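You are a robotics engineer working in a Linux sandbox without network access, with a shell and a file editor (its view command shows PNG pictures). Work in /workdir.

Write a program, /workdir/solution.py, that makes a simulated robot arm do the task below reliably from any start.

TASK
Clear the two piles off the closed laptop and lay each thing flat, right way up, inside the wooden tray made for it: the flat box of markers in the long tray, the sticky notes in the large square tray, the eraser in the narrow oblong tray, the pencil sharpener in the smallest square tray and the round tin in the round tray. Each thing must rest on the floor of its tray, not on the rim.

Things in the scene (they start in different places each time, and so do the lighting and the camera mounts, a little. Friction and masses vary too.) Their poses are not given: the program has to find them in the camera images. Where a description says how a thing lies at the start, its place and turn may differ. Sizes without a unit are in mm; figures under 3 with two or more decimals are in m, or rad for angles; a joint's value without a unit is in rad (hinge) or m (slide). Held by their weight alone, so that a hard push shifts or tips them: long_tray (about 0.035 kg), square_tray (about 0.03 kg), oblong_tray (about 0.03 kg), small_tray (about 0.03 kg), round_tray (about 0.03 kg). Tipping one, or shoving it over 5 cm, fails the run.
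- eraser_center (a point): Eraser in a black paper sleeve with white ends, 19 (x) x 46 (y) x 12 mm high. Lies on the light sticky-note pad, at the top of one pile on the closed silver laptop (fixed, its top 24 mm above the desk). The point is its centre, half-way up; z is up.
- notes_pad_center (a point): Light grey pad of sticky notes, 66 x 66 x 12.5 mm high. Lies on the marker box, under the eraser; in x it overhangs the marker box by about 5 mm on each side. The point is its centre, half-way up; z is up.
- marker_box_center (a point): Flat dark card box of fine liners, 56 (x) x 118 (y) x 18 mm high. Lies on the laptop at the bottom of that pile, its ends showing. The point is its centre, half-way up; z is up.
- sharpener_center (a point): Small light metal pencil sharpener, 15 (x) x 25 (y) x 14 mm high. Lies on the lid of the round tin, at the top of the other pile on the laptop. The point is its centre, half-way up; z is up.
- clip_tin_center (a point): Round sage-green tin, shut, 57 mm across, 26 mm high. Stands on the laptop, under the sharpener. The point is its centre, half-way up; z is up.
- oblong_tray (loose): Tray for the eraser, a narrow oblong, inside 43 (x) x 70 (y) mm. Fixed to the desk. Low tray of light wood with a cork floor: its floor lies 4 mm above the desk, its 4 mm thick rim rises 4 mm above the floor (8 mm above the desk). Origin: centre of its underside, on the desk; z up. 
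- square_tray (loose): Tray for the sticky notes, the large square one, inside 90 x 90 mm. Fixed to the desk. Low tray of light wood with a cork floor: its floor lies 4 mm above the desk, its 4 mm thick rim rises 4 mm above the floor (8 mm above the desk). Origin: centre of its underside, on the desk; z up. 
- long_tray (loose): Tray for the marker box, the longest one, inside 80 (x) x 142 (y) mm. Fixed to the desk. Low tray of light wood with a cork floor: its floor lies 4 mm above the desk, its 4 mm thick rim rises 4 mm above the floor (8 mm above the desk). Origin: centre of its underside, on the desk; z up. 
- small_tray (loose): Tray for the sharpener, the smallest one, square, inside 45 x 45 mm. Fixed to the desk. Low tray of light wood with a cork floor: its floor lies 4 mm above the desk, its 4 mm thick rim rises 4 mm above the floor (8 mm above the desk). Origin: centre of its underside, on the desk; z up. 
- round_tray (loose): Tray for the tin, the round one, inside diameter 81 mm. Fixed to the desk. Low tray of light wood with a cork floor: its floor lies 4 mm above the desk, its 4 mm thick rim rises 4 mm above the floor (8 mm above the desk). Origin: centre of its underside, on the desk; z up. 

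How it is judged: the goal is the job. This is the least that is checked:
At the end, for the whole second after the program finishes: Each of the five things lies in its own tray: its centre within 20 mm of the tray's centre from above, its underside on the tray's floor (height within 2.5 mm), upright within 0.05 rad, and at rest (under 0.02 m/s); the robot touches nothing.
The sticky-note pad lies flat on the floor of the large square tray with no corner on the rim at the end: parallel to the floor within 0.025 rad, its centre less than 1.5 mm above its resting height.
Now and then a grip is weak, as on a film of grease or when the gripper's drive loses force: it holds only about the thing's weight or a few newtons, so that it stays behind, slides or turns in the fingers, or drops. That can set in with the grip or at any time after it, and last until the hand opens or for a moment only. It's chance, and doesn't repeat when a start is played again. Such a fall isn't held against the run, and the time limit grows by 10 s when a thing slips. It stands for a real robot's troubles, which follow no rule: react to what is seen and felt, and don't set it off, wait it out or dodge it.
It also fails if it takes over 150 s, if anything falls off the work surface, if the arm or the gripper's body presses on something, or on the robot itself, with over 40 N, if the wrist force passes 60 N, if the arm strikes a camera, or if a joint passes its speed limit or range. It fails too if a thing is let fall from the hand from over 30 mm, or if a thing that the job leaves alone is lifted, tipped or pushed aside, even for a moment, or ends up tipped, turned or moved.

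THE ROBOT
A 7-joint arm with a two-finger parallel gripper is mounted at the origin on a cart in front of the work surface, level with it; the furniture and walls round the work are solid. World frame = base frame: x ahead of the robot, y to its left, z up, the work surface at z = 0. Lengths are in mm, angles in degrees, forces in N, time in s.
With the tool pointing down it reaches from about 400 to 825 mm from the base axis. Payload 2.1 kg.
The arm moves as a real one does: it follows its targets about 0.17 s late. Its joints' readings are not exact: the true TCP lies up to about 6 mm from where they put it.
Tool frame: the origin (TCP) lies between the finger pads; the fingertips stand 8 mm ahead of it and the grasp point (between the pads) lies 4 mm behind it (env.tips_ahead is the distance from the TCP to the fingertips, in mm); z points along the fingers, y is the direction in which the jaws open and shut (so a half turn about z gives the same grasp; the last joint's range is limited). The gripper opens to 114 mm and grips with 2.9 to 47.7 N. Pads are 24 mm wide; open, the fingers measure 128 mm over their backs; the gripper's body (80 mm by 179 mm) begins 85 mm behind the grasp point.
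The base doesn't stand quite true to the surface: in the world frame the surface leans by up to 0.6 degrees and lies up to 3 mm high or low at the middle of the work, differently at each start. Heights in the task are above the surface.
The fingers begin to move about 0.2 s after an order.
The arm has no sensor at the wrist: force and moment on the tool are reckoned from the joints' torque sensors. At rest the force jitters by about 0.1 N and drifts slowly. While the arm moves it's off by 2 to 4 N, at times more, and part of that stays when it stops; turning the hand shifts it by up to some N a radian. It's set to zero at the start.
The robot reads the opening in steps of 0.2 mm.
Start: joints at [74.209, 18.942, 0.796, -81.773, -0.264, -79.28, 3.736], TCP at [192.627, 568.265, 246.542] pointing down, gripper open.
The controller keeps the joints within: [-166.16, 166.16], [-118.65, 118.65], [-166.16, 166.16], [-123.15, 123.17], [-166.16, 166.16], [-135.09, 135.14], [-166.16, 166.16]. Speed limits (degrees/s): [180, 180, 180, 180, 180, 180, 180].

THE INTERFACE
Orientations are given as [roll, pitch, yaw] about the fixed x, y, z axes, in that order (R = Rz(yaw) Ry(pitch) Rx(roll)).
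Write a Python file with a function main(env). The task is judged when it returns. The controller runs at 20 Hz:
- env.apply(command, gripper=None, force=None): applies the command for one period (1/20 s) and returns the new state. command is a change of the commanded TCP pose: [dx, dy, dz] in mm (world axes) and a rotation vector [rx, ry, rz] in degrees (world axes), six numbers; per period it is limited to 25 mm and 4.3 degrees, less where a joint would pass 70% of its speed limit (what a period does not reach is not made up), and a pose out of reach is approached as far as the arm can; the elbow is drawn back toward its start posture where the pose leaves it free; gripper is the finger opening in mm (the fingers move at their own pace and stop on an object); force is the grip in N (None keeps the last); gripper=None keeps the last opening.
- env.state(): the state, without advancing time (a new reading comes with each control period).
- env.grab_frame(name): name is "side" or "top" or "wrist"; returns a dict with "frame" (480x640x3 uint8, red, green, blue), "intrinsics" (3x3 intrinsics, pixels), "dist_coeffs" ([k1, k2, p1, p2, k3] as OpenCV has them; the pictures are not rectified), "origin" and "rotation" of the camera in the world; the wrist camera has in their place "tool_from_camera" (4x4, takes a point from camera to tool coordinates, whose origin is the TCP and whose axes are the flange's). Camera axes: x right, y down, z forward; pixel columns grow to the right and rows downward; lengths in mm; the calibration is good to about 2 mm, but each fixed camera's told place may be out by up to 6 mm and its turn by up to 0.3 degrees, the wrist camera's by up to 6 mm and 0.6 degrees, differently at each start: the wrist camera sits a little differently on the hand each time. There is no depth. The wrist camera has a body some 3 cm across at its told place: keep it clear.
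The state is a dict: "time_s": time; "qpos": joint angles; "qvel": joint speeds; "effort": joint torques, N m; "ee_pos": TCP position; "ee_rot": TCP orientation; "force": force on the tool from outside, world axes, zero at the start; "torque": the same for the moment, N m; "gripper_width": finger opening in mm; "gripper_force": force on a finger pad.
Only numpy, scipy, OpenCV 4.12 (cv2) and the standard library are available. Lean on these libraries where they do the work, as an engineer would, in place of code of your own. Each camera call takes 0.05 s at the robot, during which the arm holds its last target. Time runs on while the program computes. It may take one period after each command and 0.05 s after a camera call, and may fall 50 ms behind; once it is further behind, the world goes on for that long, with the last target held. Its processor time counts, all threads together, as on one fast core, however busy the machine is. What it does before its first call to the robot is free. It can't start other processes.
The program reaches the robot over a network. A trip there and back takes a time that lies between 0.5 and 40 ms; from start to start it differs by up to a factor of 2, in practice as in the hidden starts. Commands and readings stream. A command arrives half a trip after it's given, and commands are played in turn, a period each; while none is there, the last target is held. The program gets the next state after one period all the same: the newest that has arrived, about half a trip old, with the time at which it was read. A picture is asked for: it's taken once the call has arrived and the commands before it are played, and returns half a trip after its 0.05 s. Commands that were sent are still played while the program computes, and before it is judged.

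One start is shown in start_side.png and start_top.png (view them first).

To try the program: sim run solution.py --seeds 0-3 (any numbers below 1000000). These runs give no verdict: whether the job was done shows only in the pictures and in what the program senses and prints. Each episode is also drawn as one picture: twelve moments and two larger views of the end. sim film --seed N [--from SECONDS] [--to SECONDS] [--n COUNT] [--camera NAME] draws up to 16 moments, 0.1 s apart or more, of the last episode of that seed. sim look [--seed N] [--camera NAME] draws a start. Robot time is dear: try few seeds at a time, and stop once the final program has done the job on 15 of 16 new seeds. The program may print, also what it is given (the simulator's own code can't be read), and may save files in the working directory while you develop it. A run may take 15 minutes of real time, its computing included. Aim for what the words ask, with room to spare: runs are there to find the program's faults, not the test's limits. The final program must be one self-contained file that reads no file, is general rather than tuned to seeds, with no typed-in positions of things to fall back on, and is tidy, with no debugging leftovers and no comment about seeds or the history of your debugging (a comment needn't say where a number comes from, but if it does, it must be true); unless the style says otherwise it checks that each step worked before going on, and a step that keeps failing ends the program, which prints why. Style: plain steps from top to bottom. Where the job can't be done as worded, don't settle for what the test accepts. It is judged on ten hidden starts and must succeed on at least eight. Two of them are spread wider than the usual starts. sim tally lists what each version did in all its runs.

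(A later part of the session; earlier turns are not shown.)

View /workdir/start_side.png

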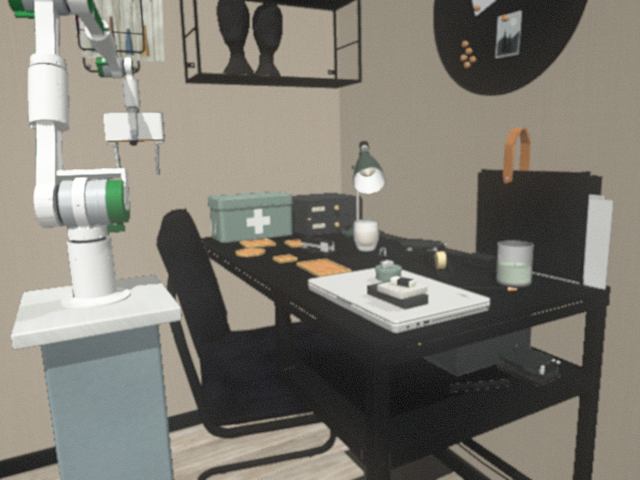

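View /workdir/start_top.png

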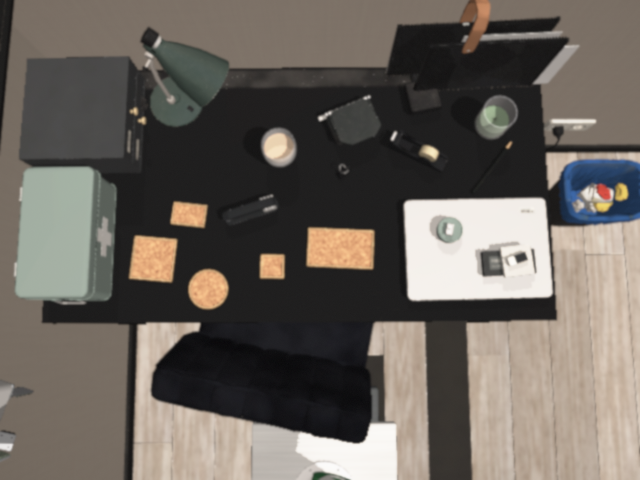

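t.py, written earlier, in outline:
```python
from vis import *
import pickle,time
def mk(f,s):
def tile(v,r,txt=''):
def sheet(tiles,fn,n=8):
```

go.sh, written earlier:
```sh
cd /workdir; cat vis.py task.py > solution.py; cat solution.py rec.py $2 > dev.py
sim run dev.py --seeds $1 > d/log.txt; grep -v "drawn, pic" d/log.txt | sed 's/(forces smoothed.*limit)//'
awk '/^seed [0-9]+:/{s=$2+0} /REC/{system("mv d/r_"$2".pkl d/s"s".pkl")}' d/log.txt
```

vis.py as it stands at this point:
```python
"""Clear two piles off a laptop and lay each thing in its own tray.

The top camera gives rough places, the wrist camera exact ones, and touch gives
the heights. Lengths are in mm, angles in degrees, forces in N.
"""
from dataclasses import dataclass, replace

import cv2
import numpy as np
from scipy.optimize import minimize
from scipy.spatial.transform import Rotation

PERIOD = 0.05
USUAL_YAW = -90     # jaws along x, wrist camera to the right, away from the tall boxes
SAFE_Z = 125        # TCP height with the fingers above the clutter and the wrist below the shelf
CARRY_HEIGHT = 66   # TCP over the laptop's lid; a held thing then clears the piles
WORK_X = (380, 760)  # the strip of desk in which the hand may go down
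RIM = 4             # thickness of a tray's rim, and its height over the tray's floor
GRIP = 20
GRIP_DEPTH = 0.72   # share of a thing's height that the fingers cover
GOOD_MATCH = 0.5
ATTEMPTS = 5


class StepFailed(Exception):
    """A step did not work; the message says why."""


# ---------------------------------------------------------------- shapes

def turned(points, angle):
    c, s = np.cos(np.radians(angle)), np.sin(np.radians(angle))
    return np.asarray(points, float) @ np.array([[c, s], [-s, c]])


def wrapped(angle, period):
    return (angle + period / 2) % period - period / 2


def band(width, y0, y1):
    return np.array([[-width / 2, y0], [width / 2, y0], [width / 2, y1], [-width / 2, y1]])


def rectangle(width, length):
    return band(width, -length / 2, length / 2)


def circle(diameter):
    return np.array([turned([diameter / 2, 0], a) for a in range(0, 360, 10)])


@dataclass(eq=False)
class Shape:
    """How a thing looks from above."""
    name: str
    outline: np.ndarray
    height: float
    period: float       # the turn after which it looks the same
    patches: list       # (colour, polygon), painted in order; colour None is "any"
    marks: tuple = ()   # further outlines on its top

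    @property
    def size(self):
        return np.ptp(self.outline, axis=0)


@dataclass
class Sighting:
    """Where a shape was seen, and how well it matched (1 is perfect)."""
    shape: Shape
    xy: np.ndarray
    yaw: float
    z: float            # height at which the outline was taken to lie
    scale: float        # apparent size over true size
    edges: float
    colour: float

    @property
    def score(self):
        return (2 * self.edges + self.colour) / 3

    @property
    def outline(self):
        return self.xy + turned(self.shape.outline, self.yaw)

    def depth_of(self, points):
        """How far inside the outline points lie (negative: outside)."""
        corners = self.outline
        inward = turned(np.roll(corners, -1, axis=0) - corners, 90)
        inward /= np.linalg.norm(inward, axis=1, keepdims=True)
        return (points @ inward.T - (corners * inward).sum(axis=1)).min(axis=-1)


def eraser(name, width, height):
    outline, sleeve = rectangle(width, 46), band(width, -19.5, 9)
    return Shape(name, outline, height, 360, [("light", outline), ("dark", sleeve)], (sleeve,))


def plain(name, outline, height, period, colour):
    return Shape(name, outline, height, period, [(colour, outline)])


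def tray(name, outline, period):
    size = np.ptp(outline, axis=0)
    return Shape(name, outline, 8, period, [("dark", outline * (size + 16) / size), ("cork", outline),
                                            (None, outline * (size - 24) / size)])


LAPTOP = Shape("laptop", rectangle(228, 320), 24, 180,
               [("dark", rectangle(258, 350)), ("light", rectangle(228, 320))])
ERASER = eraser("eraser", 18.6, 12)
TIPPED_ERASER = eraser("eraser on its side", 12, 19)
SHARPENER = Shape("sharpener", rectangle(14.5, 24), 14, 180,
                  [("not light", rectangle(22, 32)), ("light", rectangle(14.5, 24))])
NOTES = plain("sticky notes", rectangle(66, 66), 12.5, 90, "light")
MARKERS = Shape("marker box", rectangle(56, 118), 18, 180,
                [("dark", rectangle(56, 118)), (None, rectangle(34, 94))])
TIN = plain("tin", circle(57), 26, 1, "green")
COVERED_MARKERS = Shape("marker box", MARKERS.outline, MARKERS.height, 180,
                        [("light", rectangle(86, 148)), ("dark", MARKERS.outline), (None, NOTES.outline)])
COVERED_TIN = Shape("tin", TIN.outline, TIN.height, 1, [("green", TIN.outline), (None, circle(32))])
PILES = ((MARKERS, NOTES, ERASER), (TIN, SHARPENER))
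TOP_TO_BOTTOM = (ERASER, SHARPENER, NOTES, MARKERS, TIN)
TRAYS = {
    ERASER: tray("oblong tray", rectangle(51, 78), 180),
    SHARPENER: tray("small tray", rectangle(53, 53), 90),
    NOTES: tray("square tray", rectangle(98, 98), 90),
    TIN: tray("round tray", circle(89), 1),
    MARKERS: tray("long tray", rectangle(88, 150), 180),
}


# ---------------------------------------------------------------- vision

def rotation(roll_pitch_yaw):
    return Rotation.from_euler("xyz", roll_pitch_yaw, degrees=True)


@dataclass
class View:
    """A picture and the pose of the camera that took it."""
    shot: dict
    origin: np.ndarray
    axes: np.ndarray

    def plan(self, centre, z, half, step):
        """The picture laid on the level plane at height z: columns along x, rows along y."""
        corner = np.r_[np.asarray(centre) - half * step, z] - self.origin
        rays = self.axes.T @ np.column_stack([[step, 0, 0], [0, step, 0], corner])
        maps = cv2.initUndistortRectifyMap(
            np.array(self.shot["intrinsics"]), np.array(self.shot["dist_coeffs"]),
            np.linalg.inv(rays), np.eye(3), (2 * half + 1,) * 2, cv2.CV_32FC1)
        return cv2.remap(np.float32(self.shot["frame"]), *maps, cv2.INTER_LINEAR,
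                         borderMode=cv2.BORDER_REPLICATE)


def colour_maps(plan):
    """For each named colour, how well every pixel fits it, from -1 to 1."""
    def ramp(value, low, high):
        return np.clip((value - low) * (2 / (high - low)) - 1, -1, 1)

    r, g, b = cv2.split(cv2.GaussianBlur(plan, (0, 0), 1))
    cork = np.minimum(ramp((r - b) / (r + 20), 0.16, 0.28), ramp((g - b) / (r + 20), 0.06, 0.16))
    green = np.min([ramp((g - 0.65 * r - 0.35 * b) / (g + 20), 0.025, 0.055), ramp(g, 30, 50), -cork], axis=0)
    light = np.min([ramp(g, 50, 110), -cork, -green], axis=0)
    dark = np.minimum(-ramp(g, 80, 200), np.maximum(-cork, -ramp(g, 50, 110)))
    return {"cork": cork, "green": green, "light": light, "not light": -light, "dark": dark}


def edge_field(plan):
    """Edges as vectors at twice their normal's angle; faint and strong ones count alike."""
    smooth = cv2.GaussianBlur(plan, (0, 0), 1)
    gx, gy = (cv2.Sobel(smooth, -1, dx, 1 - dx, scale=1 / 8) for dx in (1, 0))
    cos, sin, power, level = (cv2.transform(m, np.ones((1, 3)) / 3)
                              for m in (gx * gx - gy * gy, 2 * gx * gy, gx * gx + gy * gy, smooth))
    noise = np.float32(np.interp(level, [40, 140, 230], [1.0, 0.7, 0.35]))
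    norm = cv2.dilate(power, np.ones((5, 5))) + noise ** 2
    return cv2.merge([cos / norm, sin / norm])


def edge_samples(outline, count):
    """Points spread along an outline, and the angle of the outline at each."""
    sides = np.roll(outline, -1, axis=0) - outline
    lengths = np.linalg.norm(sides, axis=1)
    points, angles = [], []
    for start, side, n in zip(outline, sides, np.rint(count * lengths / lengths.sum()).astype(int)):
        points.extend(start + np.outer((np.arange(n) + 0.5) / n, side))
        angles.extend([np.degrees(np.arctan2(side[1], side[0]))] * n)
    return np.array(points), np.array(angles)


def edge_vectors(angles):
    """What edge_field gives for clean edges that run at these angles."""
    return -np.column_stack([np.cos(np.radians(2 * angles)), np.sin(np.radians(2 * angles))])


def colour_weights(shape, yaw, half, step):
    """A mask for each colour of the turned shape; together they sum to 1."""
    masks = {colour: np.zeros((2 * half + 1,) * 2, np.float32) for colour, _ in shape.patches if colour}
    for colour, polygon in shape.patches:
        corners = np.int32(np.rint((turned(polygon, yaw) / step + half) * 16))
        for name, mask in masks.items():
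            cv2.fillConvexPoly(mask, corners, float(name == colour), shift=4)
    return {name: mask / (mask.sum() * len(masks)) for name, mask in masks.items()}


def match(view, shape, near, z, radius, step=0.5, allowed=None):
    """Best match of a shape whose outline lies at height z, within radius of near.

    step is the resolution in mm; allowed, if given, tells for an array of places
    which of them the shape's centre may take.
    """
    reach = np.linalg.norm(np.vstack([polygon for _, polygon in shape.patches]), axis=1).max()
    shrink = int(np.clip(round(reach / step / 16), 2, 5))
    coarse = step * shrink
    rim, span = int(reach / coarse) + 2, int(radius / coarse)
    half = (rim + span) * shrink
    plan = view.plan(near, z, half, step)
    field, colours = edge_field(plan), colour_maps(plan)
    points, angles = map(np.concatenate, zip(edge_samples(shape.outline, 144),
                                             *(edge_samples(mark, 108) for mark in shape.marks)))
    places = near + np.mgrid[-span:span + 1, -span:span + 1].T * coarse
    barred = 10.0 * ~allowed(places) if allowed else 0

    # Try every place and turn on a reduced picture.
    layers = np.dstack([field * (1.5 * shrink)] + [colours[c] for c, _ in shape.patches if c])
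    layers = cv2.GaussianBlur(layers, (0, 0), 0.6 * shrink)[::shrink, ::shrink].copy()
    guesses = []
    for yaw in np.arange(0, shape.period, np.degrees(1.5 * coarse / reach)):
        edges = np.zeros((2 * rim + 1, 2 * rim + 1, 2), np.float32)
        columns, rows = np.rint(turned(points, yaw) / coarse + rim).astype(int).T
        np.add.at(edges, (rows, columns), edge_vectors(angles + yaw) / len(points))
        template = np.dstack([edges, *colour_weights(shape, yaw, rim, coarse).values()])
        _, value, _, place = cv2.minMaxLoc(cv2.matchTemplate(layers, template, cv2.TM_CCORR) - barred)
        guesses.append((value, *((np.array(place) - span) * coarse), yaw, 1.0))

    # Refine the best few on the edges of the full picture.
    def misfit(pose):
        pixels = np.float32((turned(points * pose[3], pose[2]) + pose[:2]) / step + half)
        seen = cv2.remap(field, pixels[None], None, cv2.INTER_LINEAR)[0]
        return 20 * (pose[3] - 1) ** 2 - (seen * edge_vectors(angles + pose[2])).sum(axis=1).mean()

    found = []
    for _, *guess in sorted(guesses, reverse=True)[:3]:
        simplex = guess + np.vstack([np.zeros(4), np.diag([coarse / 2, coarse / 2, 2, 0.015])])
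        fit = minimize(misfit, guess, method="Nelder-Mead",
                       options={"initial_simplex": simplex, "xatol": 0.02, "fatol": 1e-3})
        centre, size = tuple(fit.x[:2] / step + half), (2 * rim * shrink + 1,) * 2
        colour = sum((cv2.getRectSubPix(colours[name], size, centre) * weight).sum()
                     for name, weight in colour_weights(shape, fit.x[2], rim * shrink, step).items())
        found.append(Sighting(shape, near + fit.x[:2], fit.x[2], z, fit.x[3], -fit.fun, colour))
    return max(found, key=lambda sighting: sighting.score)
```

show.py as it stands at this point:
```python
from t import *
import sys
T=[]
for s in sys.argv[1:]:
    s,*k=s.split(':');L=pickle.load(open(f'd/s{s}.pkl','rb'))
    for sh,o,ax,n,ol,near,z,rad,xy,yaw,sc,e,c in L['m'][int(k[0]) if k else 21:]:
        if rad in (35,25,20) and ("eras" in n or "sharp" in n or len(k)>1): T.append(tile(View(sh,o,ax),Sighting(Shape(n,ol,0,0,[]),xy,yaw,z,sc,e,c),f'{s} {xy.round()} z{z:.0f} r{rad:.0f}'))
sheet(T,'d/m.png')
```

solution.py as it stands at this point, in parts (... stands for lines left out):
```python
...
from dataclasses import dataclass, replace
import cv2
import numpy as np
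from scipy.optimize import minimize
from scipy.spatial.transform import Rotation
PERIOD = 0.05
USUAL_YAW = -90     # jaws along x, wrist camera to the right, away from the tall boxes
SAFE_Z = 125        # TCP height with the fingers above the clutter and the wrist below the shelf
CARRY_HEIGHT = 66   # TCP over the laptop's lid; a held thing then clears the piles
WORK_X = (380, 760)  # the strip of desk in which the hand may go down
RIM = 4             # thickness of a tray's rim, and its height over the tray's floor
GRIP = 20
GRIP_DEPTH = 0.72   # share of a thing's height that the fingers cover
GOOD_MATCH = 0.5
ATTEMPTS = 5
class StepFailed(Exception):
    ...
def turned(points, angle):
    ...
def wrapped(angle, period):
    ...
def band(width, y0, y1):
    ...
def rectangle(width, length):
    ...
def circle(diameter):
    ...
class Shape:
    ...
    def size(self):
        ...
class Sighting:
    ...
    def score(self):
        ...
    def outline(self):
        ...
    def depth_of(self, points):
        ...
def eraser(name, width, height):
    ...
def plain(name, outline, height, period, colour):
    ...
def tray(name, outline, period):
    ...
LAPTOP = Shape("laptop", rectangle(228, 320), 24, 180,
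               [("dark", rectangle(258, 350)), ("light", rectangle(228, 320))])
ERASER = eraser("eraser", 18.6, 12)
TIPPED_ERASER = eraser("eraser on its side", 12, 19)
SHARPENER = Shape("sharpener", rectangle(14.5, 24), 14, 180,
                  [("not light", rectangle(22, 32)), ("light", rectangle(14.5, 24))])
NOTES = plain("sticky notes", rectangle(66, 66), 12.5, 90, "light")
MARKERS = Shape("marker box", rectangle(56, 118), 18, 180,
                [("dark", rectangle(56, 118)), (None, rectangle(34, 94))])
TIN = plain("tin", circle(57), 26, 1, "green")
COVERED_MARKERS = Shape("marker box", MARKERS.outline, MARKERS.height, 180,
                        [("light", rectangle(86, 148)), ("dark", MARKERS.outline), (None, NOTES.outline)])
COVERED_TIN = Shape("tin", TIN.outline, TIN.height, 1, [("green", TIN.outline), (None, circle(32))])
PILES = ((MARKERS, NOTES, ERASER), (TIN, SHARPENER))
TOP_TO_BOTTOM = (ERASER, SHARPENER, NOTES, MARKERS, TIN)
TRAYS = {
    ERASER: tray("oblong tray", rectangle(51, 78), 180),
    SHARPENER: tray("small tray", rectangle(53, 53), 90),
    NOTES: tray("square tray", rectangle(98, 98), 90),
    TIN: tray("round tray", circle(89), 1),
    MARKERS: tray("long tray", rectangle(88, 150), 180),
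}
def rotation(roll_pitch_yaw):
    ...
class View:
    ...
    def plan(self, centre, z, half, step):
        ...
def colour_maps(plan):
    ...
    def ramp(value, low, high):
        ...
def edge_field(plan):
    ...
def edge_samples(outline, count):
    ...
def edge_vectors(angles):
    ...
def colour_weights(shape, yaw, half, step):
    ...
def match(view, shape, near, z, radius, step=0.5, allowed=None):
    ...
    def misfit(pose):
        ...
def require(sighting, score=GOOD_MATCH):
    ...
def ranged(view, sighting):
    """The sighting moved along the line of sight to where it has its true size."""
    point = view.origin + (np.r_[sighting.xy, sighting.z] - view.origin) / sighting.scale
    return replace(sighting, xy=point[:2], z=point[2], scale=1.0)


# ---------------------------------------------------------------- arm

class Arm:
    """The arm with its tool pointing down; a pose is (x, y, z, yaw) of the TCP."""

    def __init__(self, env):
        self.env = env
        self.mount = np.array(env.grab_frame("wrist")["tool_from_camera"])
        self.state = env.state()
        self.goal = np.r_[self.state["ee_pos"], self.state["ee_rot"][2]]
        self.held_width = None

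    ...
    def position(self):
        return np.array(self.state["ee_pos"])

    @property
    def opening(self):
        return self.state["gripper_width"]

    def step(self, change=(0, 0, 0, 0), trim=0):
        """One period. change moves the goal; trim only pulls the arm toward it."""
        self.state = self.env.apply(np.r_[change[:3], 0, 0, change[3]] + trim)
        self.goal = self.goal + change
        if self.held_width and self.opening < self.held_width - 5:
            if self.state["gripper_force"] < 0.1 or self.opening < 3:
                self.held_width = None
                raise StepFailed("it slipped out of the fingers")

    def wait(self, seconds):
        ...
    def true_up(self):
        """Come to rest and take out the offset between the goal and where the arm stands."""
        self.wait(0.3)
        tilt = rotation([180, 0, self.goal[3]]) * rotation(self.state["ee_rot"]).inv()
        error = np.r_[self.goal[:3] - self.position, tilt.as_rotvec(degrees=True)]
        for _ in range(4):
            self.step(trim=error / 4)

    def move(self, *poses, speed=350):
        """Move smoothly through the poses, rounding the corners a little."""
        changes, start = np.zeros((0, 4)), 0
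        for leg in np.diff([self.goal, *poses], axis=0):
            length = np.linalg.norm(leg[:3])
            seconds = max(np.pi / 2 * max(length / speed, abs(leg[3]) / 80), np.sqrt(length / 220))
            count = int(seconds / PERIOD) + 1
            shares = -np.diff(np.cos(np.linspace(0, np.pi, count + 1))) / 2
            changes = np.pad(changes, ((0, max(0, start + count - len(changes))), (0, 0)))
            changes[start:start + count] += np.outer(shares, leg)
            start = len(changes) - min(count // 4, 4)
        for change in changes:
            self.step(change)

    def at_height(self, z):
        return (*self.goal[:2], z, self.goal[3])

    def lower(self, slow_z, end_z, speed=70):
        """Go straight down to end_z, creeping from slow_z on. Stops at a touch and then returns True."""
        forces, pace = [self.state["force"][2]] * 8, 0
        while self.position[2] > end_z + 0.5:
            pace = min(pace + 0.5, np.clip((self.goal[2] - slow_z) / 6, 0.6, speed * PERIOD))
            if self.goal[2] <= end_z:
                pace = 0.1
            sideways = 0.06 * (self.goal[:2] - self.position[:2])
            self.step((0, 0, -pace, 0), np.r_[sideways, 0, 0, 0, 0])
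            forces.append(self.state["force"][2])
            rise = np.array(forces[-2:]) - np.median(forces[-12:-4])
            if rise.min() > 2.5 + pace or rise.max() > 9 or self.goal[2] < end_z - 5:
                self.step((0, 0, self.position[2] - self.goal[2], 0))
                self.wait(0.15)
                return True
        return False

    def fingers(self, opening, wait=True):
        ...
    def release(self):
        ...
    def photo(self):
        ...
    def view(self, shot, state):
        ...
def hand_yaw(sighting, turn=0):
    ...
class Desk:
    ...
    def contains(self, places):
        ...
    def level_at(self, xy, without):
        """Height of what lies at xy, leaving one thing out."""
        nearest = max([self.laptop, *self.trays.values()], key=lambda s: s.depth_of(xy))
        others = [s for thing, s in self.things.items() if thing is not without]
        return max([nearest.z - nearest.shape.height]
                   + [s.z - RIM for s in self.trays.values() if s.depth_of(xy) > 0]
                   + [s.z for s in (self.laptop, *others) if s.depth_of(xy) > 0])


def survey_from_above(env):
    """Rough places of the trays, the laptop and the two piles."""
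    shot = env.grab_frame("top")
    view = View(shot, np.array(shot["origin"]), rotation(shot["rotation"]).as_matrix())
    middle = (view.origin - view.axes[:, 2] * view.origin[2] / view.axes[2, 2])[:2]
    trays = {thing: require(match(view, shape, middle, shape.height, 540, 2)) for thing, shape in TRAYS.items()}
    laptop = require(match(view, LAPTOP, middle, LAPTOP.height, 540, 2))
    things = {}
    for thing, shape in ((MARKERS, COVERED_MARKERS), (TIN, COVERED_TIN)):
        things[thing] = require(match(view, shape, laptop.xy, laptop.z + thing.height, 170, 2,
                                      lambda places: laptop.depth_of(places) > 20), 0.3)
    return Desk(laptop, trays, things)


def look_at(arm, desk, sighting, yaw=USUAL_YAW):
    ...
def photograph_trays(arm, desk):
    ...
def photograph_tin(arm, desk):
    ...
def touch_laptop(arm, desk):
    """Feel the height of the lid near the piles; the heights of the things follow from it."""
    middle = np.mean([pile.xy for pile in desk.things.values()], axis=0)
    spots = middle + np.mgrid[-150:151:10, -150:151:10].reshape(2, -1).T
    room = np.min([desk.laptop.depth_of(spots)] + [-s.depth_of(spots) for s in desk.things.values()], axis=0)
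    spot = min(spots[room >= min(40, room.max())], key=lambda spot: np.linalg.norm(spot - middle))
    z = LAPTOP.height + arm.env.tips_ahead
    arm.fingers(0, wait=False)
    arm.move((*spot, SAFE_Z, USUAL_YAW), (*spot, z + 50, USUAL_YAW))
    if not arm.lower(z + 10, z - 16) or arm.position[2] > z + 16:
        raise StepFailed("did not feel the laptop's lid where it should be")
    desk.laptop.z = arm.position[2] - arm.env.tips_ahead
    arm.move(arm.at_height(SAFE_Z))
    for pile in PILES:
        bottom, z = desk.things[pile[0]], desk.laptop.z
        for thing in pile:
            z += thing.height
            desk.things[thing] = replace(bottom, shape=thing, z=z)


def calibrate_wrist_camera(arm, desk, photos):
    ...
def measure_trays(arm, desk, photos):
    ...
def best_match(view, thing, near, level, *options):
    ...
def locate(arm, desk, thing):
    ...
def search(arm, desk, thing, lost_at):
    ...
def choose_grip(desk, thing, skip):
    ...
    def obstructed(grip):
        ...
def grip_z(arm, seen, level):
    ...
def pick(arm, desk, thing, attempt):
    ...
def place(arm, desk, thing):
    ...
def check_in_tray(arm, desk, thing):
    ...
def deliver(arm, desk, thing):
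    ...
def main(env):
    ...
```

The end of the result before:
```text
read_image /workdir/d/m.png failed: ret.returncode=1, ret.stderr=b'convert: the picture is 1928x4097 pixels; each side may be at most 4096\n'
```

```bash
cd /workdir; mkdir -p d/k; for s in 5 6 7 8 9 10 11 4 3 2; do cp d/s$s.pkl d/s90$s.pkl; done; python3 - <<'E'
s=open('task.py').read()
s=s.replace('''"""The arm with its tool pointing down; a pose is (x, y, z, yaw) of the TCP."""''','''"""The arm. A pose is (x, y, z, yaw) of the TCP, and a lean about the jaws' axis if not straight down."""''')
s=s.replace('self.state["ee_rot"][2]]','self.state["ee_rot"][2], 0]')
s=s.replace('''change=(0, 0, 0, 0), trim=0):''','''change=(0, 0, 0), trim=0):''')
s=s.replace('''        self.state = self.env.apply(np.r_[change[:3], 0, 0, change[3]] + trim)
        self.goal = self.goal + change
''','''        before, self.goal = self.goal, self.goal + padded(change)
        turn = (tool_rotation(self.goal) * tool_rotation(before).inv()).as_rotvec(degrees=True)
        self.state = self.env.apply(np.r_[change[:3], turn] + trim)
''')
s=s.replace('rotation([180, 0, self.goal[3]])','tool_rotation(self.goal)').replace('[self.goal, *poses]','[self.goal, *map(padded, poses)]').replace('abs(leg[3]) / 80','np.hypot(*leg[3:]) / 80').replace('np.zeros((0, 4))','np.zeros((0, 5))')
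s=s.replace('z, self.goal[3])','z, *self.goal[3:])').replace('(0, 0, -pace, 0)','(0, 0, -pace)').replace('self.goal[2], 0))','self.goal[2]))')
s=s.replace('''class Arm:''','''def padded(pose):
    return np.pad(np.asarray(pose, float), (0, 5 - len(pose)))


def tool_rotation(pose):
    return rotation([180, pose[4], pose[3]])


class Arm:''')
s=s.replace('''def survey_from_above''','''def survey_from_above''').replace('''                   + [s.z for s in (self.laptop, *others) if s.depth_of(xy) > 0])
''','''                   + [s.z for s in (self.laptop, *others) if s.depth_of(xy) > 0])

    def free_spot(self, wanted_room, without=None):
        """A clear place on the laptop's lid, as near to its middle as the wanted room allows."""
        spots = self.laptop.xy + np.mgrid[-150:151:5, -150:151:5].reshape(2, -1).T
        room = np.min([self.laptop.depth_of(spots) + 10]
                      + [-s.depth_of(spots) for thing, s in self.things.items() if thing is not without], axis=0)
        return min(spots[room >= min(wanted_room, room.max())], key=lambda xy: np.linalg.norm(xy - self.laptop.xy))
''')
a=s.index('    middle = np.mean([pile');b=s.index('    z = LAPTOP.height + arm')
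s=s[:a]+'    spot = desk.free_spot(40)\n'+s[b:]
open('task.py','w').write(s)
E
cat > exp.py <<'E'

LEAN=42
def roll(arm,desk,thing,direction):
    seen=desk.things[thing];yaw=hand_yaw(seen,90)
    z=desk.laptop.z+2+arm.env.tips_ahead*np.cos(np.radians(LEAN))+12*np.sin(np.radians(LEAN))
    arm.fingers(seen.shape.size[1]+12,wait=False)
    arm.move((*seen.xy,z+50,yaw,direction*LEAN),(*seen.xy,z+20,yaw,direction*LEAN))
    arm.wait(.3);print(arm.state['qpos'].round(),(arm.position-arm.goal[:3]).round(1))
    print(arm.lower(z+3,z-8),arm.position[2]-z);arm.move(arm.at_height(arm.goal[2]+1.5))
    arm.fingers(0);print('w',arm.opening)
    arm.move(arm.at_height(z+18),(*seen.xy,z+18,yaw,-direction*LEAN),speed=350)
    arm.wait(.3);print(arm.state['qpos'].round(),(arm.position-arm.goal[:3]).round(1))
    print(arm.lower(z+3,z-8),arm.position[2]-z);arm.release()
    arm.move(arm.at_height(z+50),(*seen.xy,SAFE_Z,USUAL_YAW))
def deliver(arm,desk,thing):
    if thing not in (ERASER,SHARPENER): return
    locate(arm,desk,thing);pick(arm,desk,thing,0)
    spot=desk.free_spot(55,thing);z=grip_z(arm,desk.things[thing],desk.laptop.z)
    arm.move((*spot,arm.goal[2],0));arm.lower(z+5,z-8);arm.release()
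    seen=desk.things[thing]=replace(desk.things[thing],xy=spot,yaw=90)
    side=TIPPED_ERASER if thing is ERASER else plain('sharp side',rectangle(11,24.5),15,180,'light')
    back=plain('eras back' if thing is ERASER else 'sharp back',thing.outline,12,180,'light')
    for k,sh in enumerate((thing if thing is ERASER else back,side,back,side)):
        if k: roll(arm,desk,thing,1)
        arm.fingers(60,wait=False)
        v=arm.view(*look_at(arm,desk,seen));seen=desk.things[thing]=match(v,sh,seen.xy,desk.laptop.z+sh.height,20)
        print(sh.name,seen.xy.round(),round(seen.yaw),round(seen.edges,2),arm.state['time_s'])
        if k%2:
            v=arm.view(*look_at(arm,desk,replace(seen,xy=seen.xy-(0,125))));match(v,sh,seen.xy,desk.laptop.z+sh.height,20)
E
bash go.sh 12-13 exp.py; python3 show.py 12 13
```

View /workdir/d/m.png

```text
seed 12: ran (117.04 s, 3.61 s of it while the program computed)
  peaks : {'wrist_N': 10.43, 'joint_speed': 0.66}
  printed:
    eraser [ 473. -293.] 91 0.62 35.175
    [-47.  42.   4. -79.  26. -90.  38.] [-0.2  0.1  1. ]
    True -2.354128785951538
    w 45.492
    [  11.   27.  -20. -118.  -51.  -43.  123.] [1.7 3.2 0.1]
    True 7.08232879195544
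    eraser on its side [ 468. -298.] 99 0.27 45.05
    [-49.  44.  10. -76.  19. -93.  36.] [ 0.8 -0.8  1.2]
    True -2.21427593907498
    w 45.492
    [  15.   26.  -26. -122.  -57.  -35.  121.] [2.1 2.9 0.5]
    True -2.1958546347175414
    eras back [ 454. -281.] 89 0.3 57.075
    [-48.  40.   4. -84.  26. -88.  38.] [ 0.  -0.   0.8]
    True 7.060368665719743
    w 0.408
    [  11.   25.  -18. -120.  -51.  -45.  126.] [ 1.1  3.6 -0. ]
    True -2.5075496011463088
    eraser on its side [ 461. -302.] 86 0.46 67.2833
    sharp back [ 469. -172.] 90 0.69 80.975
    [-37.  34.   0. -94.  32. -82.  39.] [0.4 0.1 1. ]
    True -3.0726918997930994
    w 24.684
    [  19.   24.  -12. -119.  -47.  -54.  133.] [0.6 2.2 0.3]
    True -2.8679028204557824
    sharp side [ 468. -167.] 88 0.51 91.6833
    [-39.  33.   3. -96.  32. -80.  41.] [ 0.9 -0.5  1. ]
    True -3.11823290579666
    w 24.684
    [  19.   24.  -10. -119.  -46.  -56.  134.] [0.7 2.4 0.3]
    True -2.8288763472483325
    sharp back [ 466. -174.] 90 0.5 103.6
    [-38.  34.   1. -94.  32. -82.  39.] [0.3 0.2 0.8]
    True -3.0810211019930307
    w 24.684
    [  19.   24.  -12. -120.  -47.  -54.  133.] [0.6 2.2 0.4]
    True -2.882220226789329
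    sharp side [ 464. -177.] 105 0.5 114.3083
    All five things were seen in their trays.
    REC 352362
seed 13: ran (119.23 s, 3.61 s of it while the program computed)
  peaks : {'wrist_N': 12.42, 'joint_speed': 0.62}
  printed:
    eraser [ 492. -250.] 89 0.63 34.875
    [-44.  40.   4. -83.  28. -86.  41.] [ 0.4 -0.3  0.6]
    True -2.09605534274111
    w 45.492
    [  15.   29.  -18. -115.  -47.  -48.  125.] [ 1.8  3.6 -0.1]
    True -1.9564402328766235
    eraser on its side [ 491. -255.] 91 0.6 45.475
    [-47.  41.   9. -82.  25. -87.  42.] [2.6 0.8 1.4]
    True -2.0549505746285845
    w 45.696
    [  14.   28.  -18. -116.  -49.  -46.  125.] [2.1 3.8 0. ]
    True -1.9886131119567168
    eras back [ 489. -254.] 97 0.46 57.4333
    [-44.  42.   8. -80.  23. -90.  38.] [2.  3.1 0.8]
    True -2.0289921952989545
    w 45.492
    [  17.   26.  -21. -120.  -53.  -41.  124.] [2.2 4.2 0. ]
    True -2.033235265782693
    eraser on its side [ 489. -259.] 99 0.53 67.9333
    sharp back [ 476. -181.] 90 0.75 83.9
    [-38.  36.   1. -92.  32. -82.  40.] [ 0.5 -0.4  0.6]
    True -1.9160183618000204
    w 24.684
    [  20.   26.  -13. -118.  -46.  -53.  131.] [ 1.1  3.3 -0.1]
    True -1.7146842359969483
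    sharp side [ 475. -188.] 90 0.63 94.3583
    [-41.  35.   5. -92.  30. -82.  41.] [ 1.  -0.8  0.9]
    True -1.9233866545028278
    w 24.684
    [  18.   25.  -13. -119.  -47.  -53.  131.] [ 1.3  3.2 -0. ]
    True -1.7359257785746323
    sharp back [ 473. -189.] 82 0.58 106.1667
    [-41.  34.   1. -95.  35. -79.  42.] [1.5 0.9 0.9]
    True -1.9474012619021934
    w 24.684
    [  17.   28.  -12. -115.  -43.  -58.  133.] [ 1.1  3.  -0.1]
    True -1.7019530012016446
    sharp side [ 471. -191.] 90 0.58 116.5667
    All five things were seen in their trays.
    REC 388662
2 run
```

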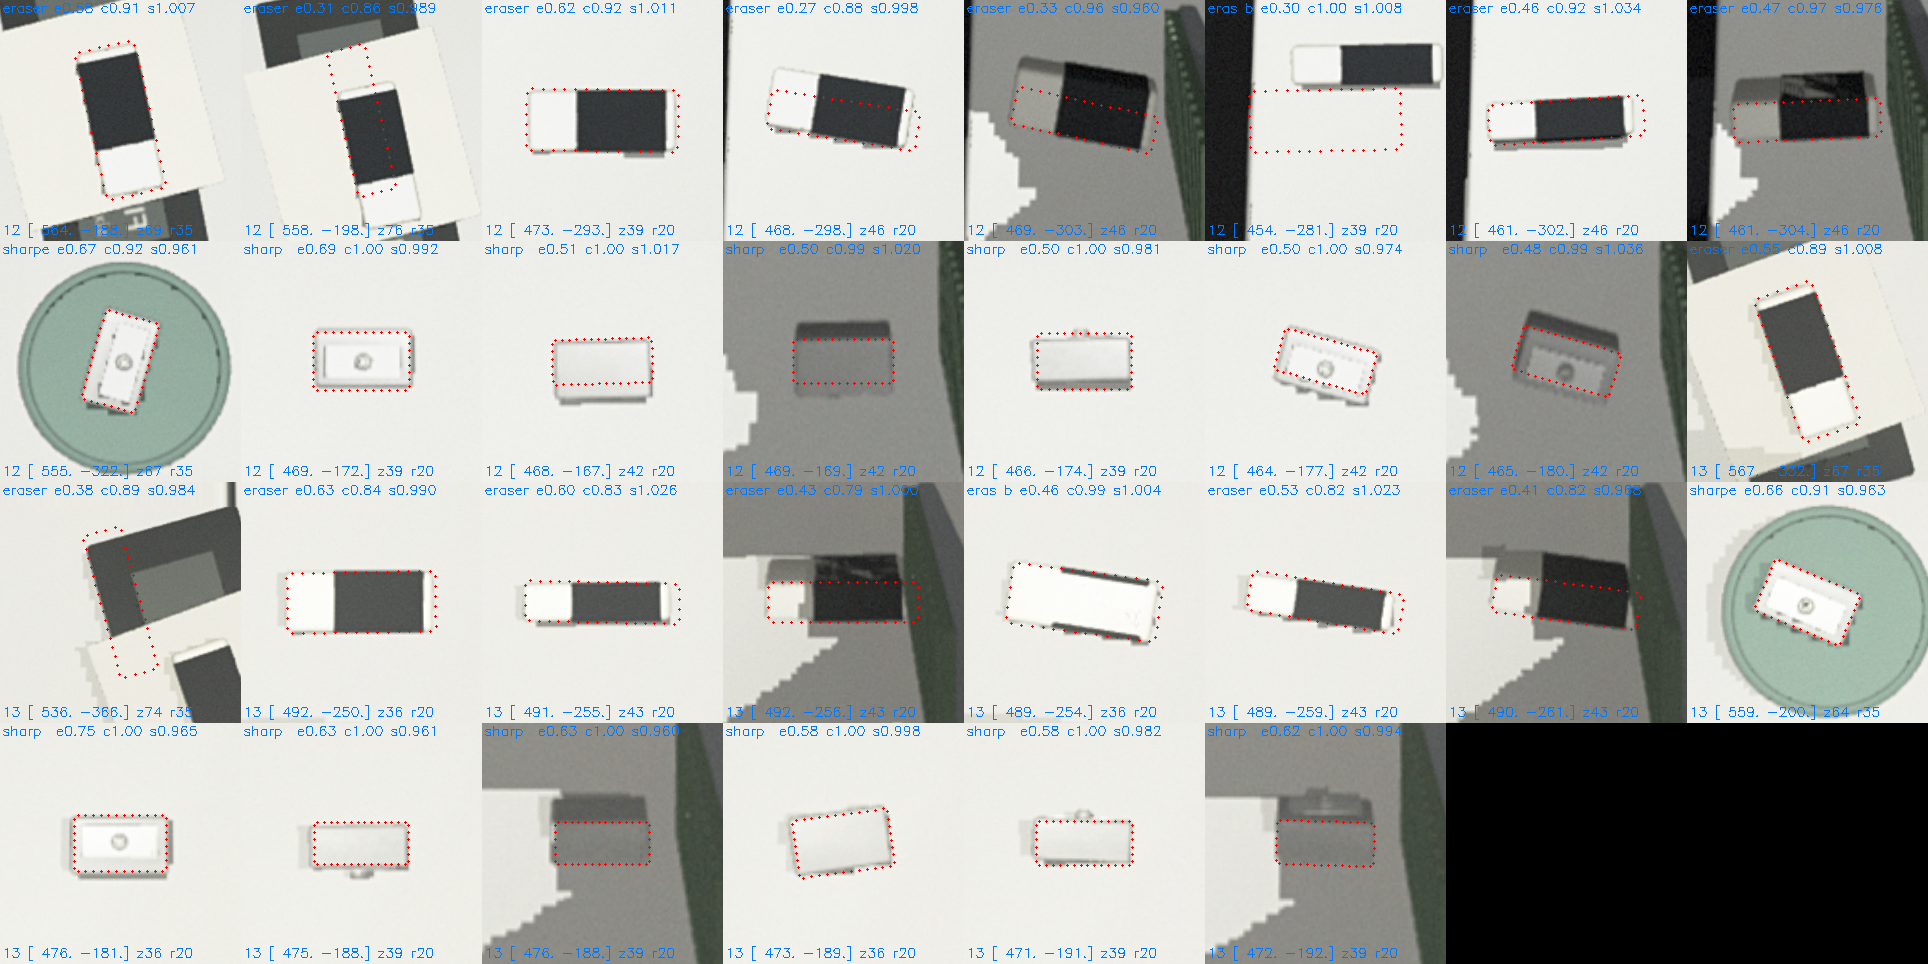

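```bash
cd /workdir; cp d/s12.pkl d/s9012.pkl; cp d/s13.pkl d/s9013.pkl; python3 - <<'E'
s=open('vis.py').read()
s=s.replace('''further outlines on its top
''','''further outlines on its top
    weight: float = 1   # below 1 for blank faces, which match too easily
''').replace("return (2 * self.edges + self.colour) / 3","return self.shape.weight * self.edges * (2 + self.colour) / 3")
s=s.replace('GOOD_MATCH = 0.5','GOOD_MATCH = 0.33\nSURE_MATCH = 0.52')
a=s.index('def eraser');b=s.index('def plain')
s=s[:a]+'''def sleeved(name, width, height):
    outline, sleeve = rectangle(width, 45.5), band(width, -20, 7.5)
    return Shape(name, outline, height, 360, [("light", outline), ("dark", sleeve)], (sleeve,))


'''+s[b:]
s=s.replace('''period, colour):
    return Shape(name, outline, height, period, [(colour, outline)])''','''period, colour, **details):
    return Shape(name, outline, height, period, [(colour, outline)], **details)''')
a=s.index('ERASER = ');b=s.index('NOTES = ')
s=s[:a]+'''ERASER = sleeved("eraser", 18.6, 12)
ERASER_SIDE = sleeved("eraser on its side", 12, 19)
ERASER_BACK = plain("eraser upside down", rectangle(18, 45.5), 12, 180, "light", weight=0.9)
SHARPENER = plain("sharpener", rectangle(14.3, 24), 12, 180, "light", marks=(circle(4, 12),))
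SHARPENER_SIDE = plain("sharpener on its side", rectangle(10.7, 24), 15, 360, "light",
                       marks=(rectangle(2.6, 4.4) + (6.6, 0),))
SHARPENER_BACK = plain("sharpener upside down", SHARPENER.outline, 12, 180, "light", weight=0.8)
'''+s[b:]
s=s.replace('''def circle(diameter):
    return np.array([turned([diameter / 2, 0], a) for a in range(0, 360, 10)])''','''def circle(diameter, corners=36):
    return np.array([turned([diameter / 2, 0], 360 * k / corners) for k in range(corners)])''')
s=s.replace('PILES =','FACES = {ERASER: (ERASER, ERASER_SIDE, ERASER_BACK), SHARPENER: (SHARPENER, SHARPENER_SIDE, SHARPENER_BACK)}\nPILES =')
s=s.replace('edge_samples(mark, 108)','edge_samples(mark, 84)')
s=s.replace('''    lengths = np.linalg.norm(sides, axis=1)
''','''    shares = np.sqrt(np.linalg.norm(sides, axis=1))
''').replace('count * lengths / lengths.sum()','count * shares / shares.sum()')
open('vis.py','w').write(s)
E
cat > ev.py <<'E'
from t import *
import sys
from multiprocessing import Pool
wide=sys.argv[1]=='w'
def f(s):
    T=[];done=set()
    for sh,o,ax,n,ol,near,z,rad,xy,yaw,sc,e,c in pickle.load(open(f'd/s{s}.pkl','rb'))['m']:
        if not('eras' in n or 'sharp' in n) or id(sh) in done: continue
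        done.add(id(sh))
        if (rad>50)!=wide: continue
        th=ERASER if 'eras' in n else SHARPENER;lv=z-(19 if 'its side' in n else 15 if 'side' in n else 14 if n=='sharpener' else 12)
        v=View(sh,o,ax)
        R=[match(v,q,near,lv+q.height,rad,.75 if wide else .5,lambda p:p[...,0]>380) for q in FACES[th]]
        if wide: R=[match(v,r.shape,r.xy,r.z,10) for r in R]
        r=max(R,key=lambda r:r.score);T.append(tile(v,r,f'{s[2:]} '+' '.join('%.2f'%q.score+'*'*(q is r) for q in R)))
    return T
sheet(sum(Pool(4).map(f,sys.argv[2:]),[]),f'd/m{sys.argv[1]}.png')
E
python3 ev.py n 902 904 905 908 909 9010 9011 9012 9013;python3 ev.py w 904 908 909 9010 9011
```

View /workdir/d/mn.png

View /workdir/d/mw.png

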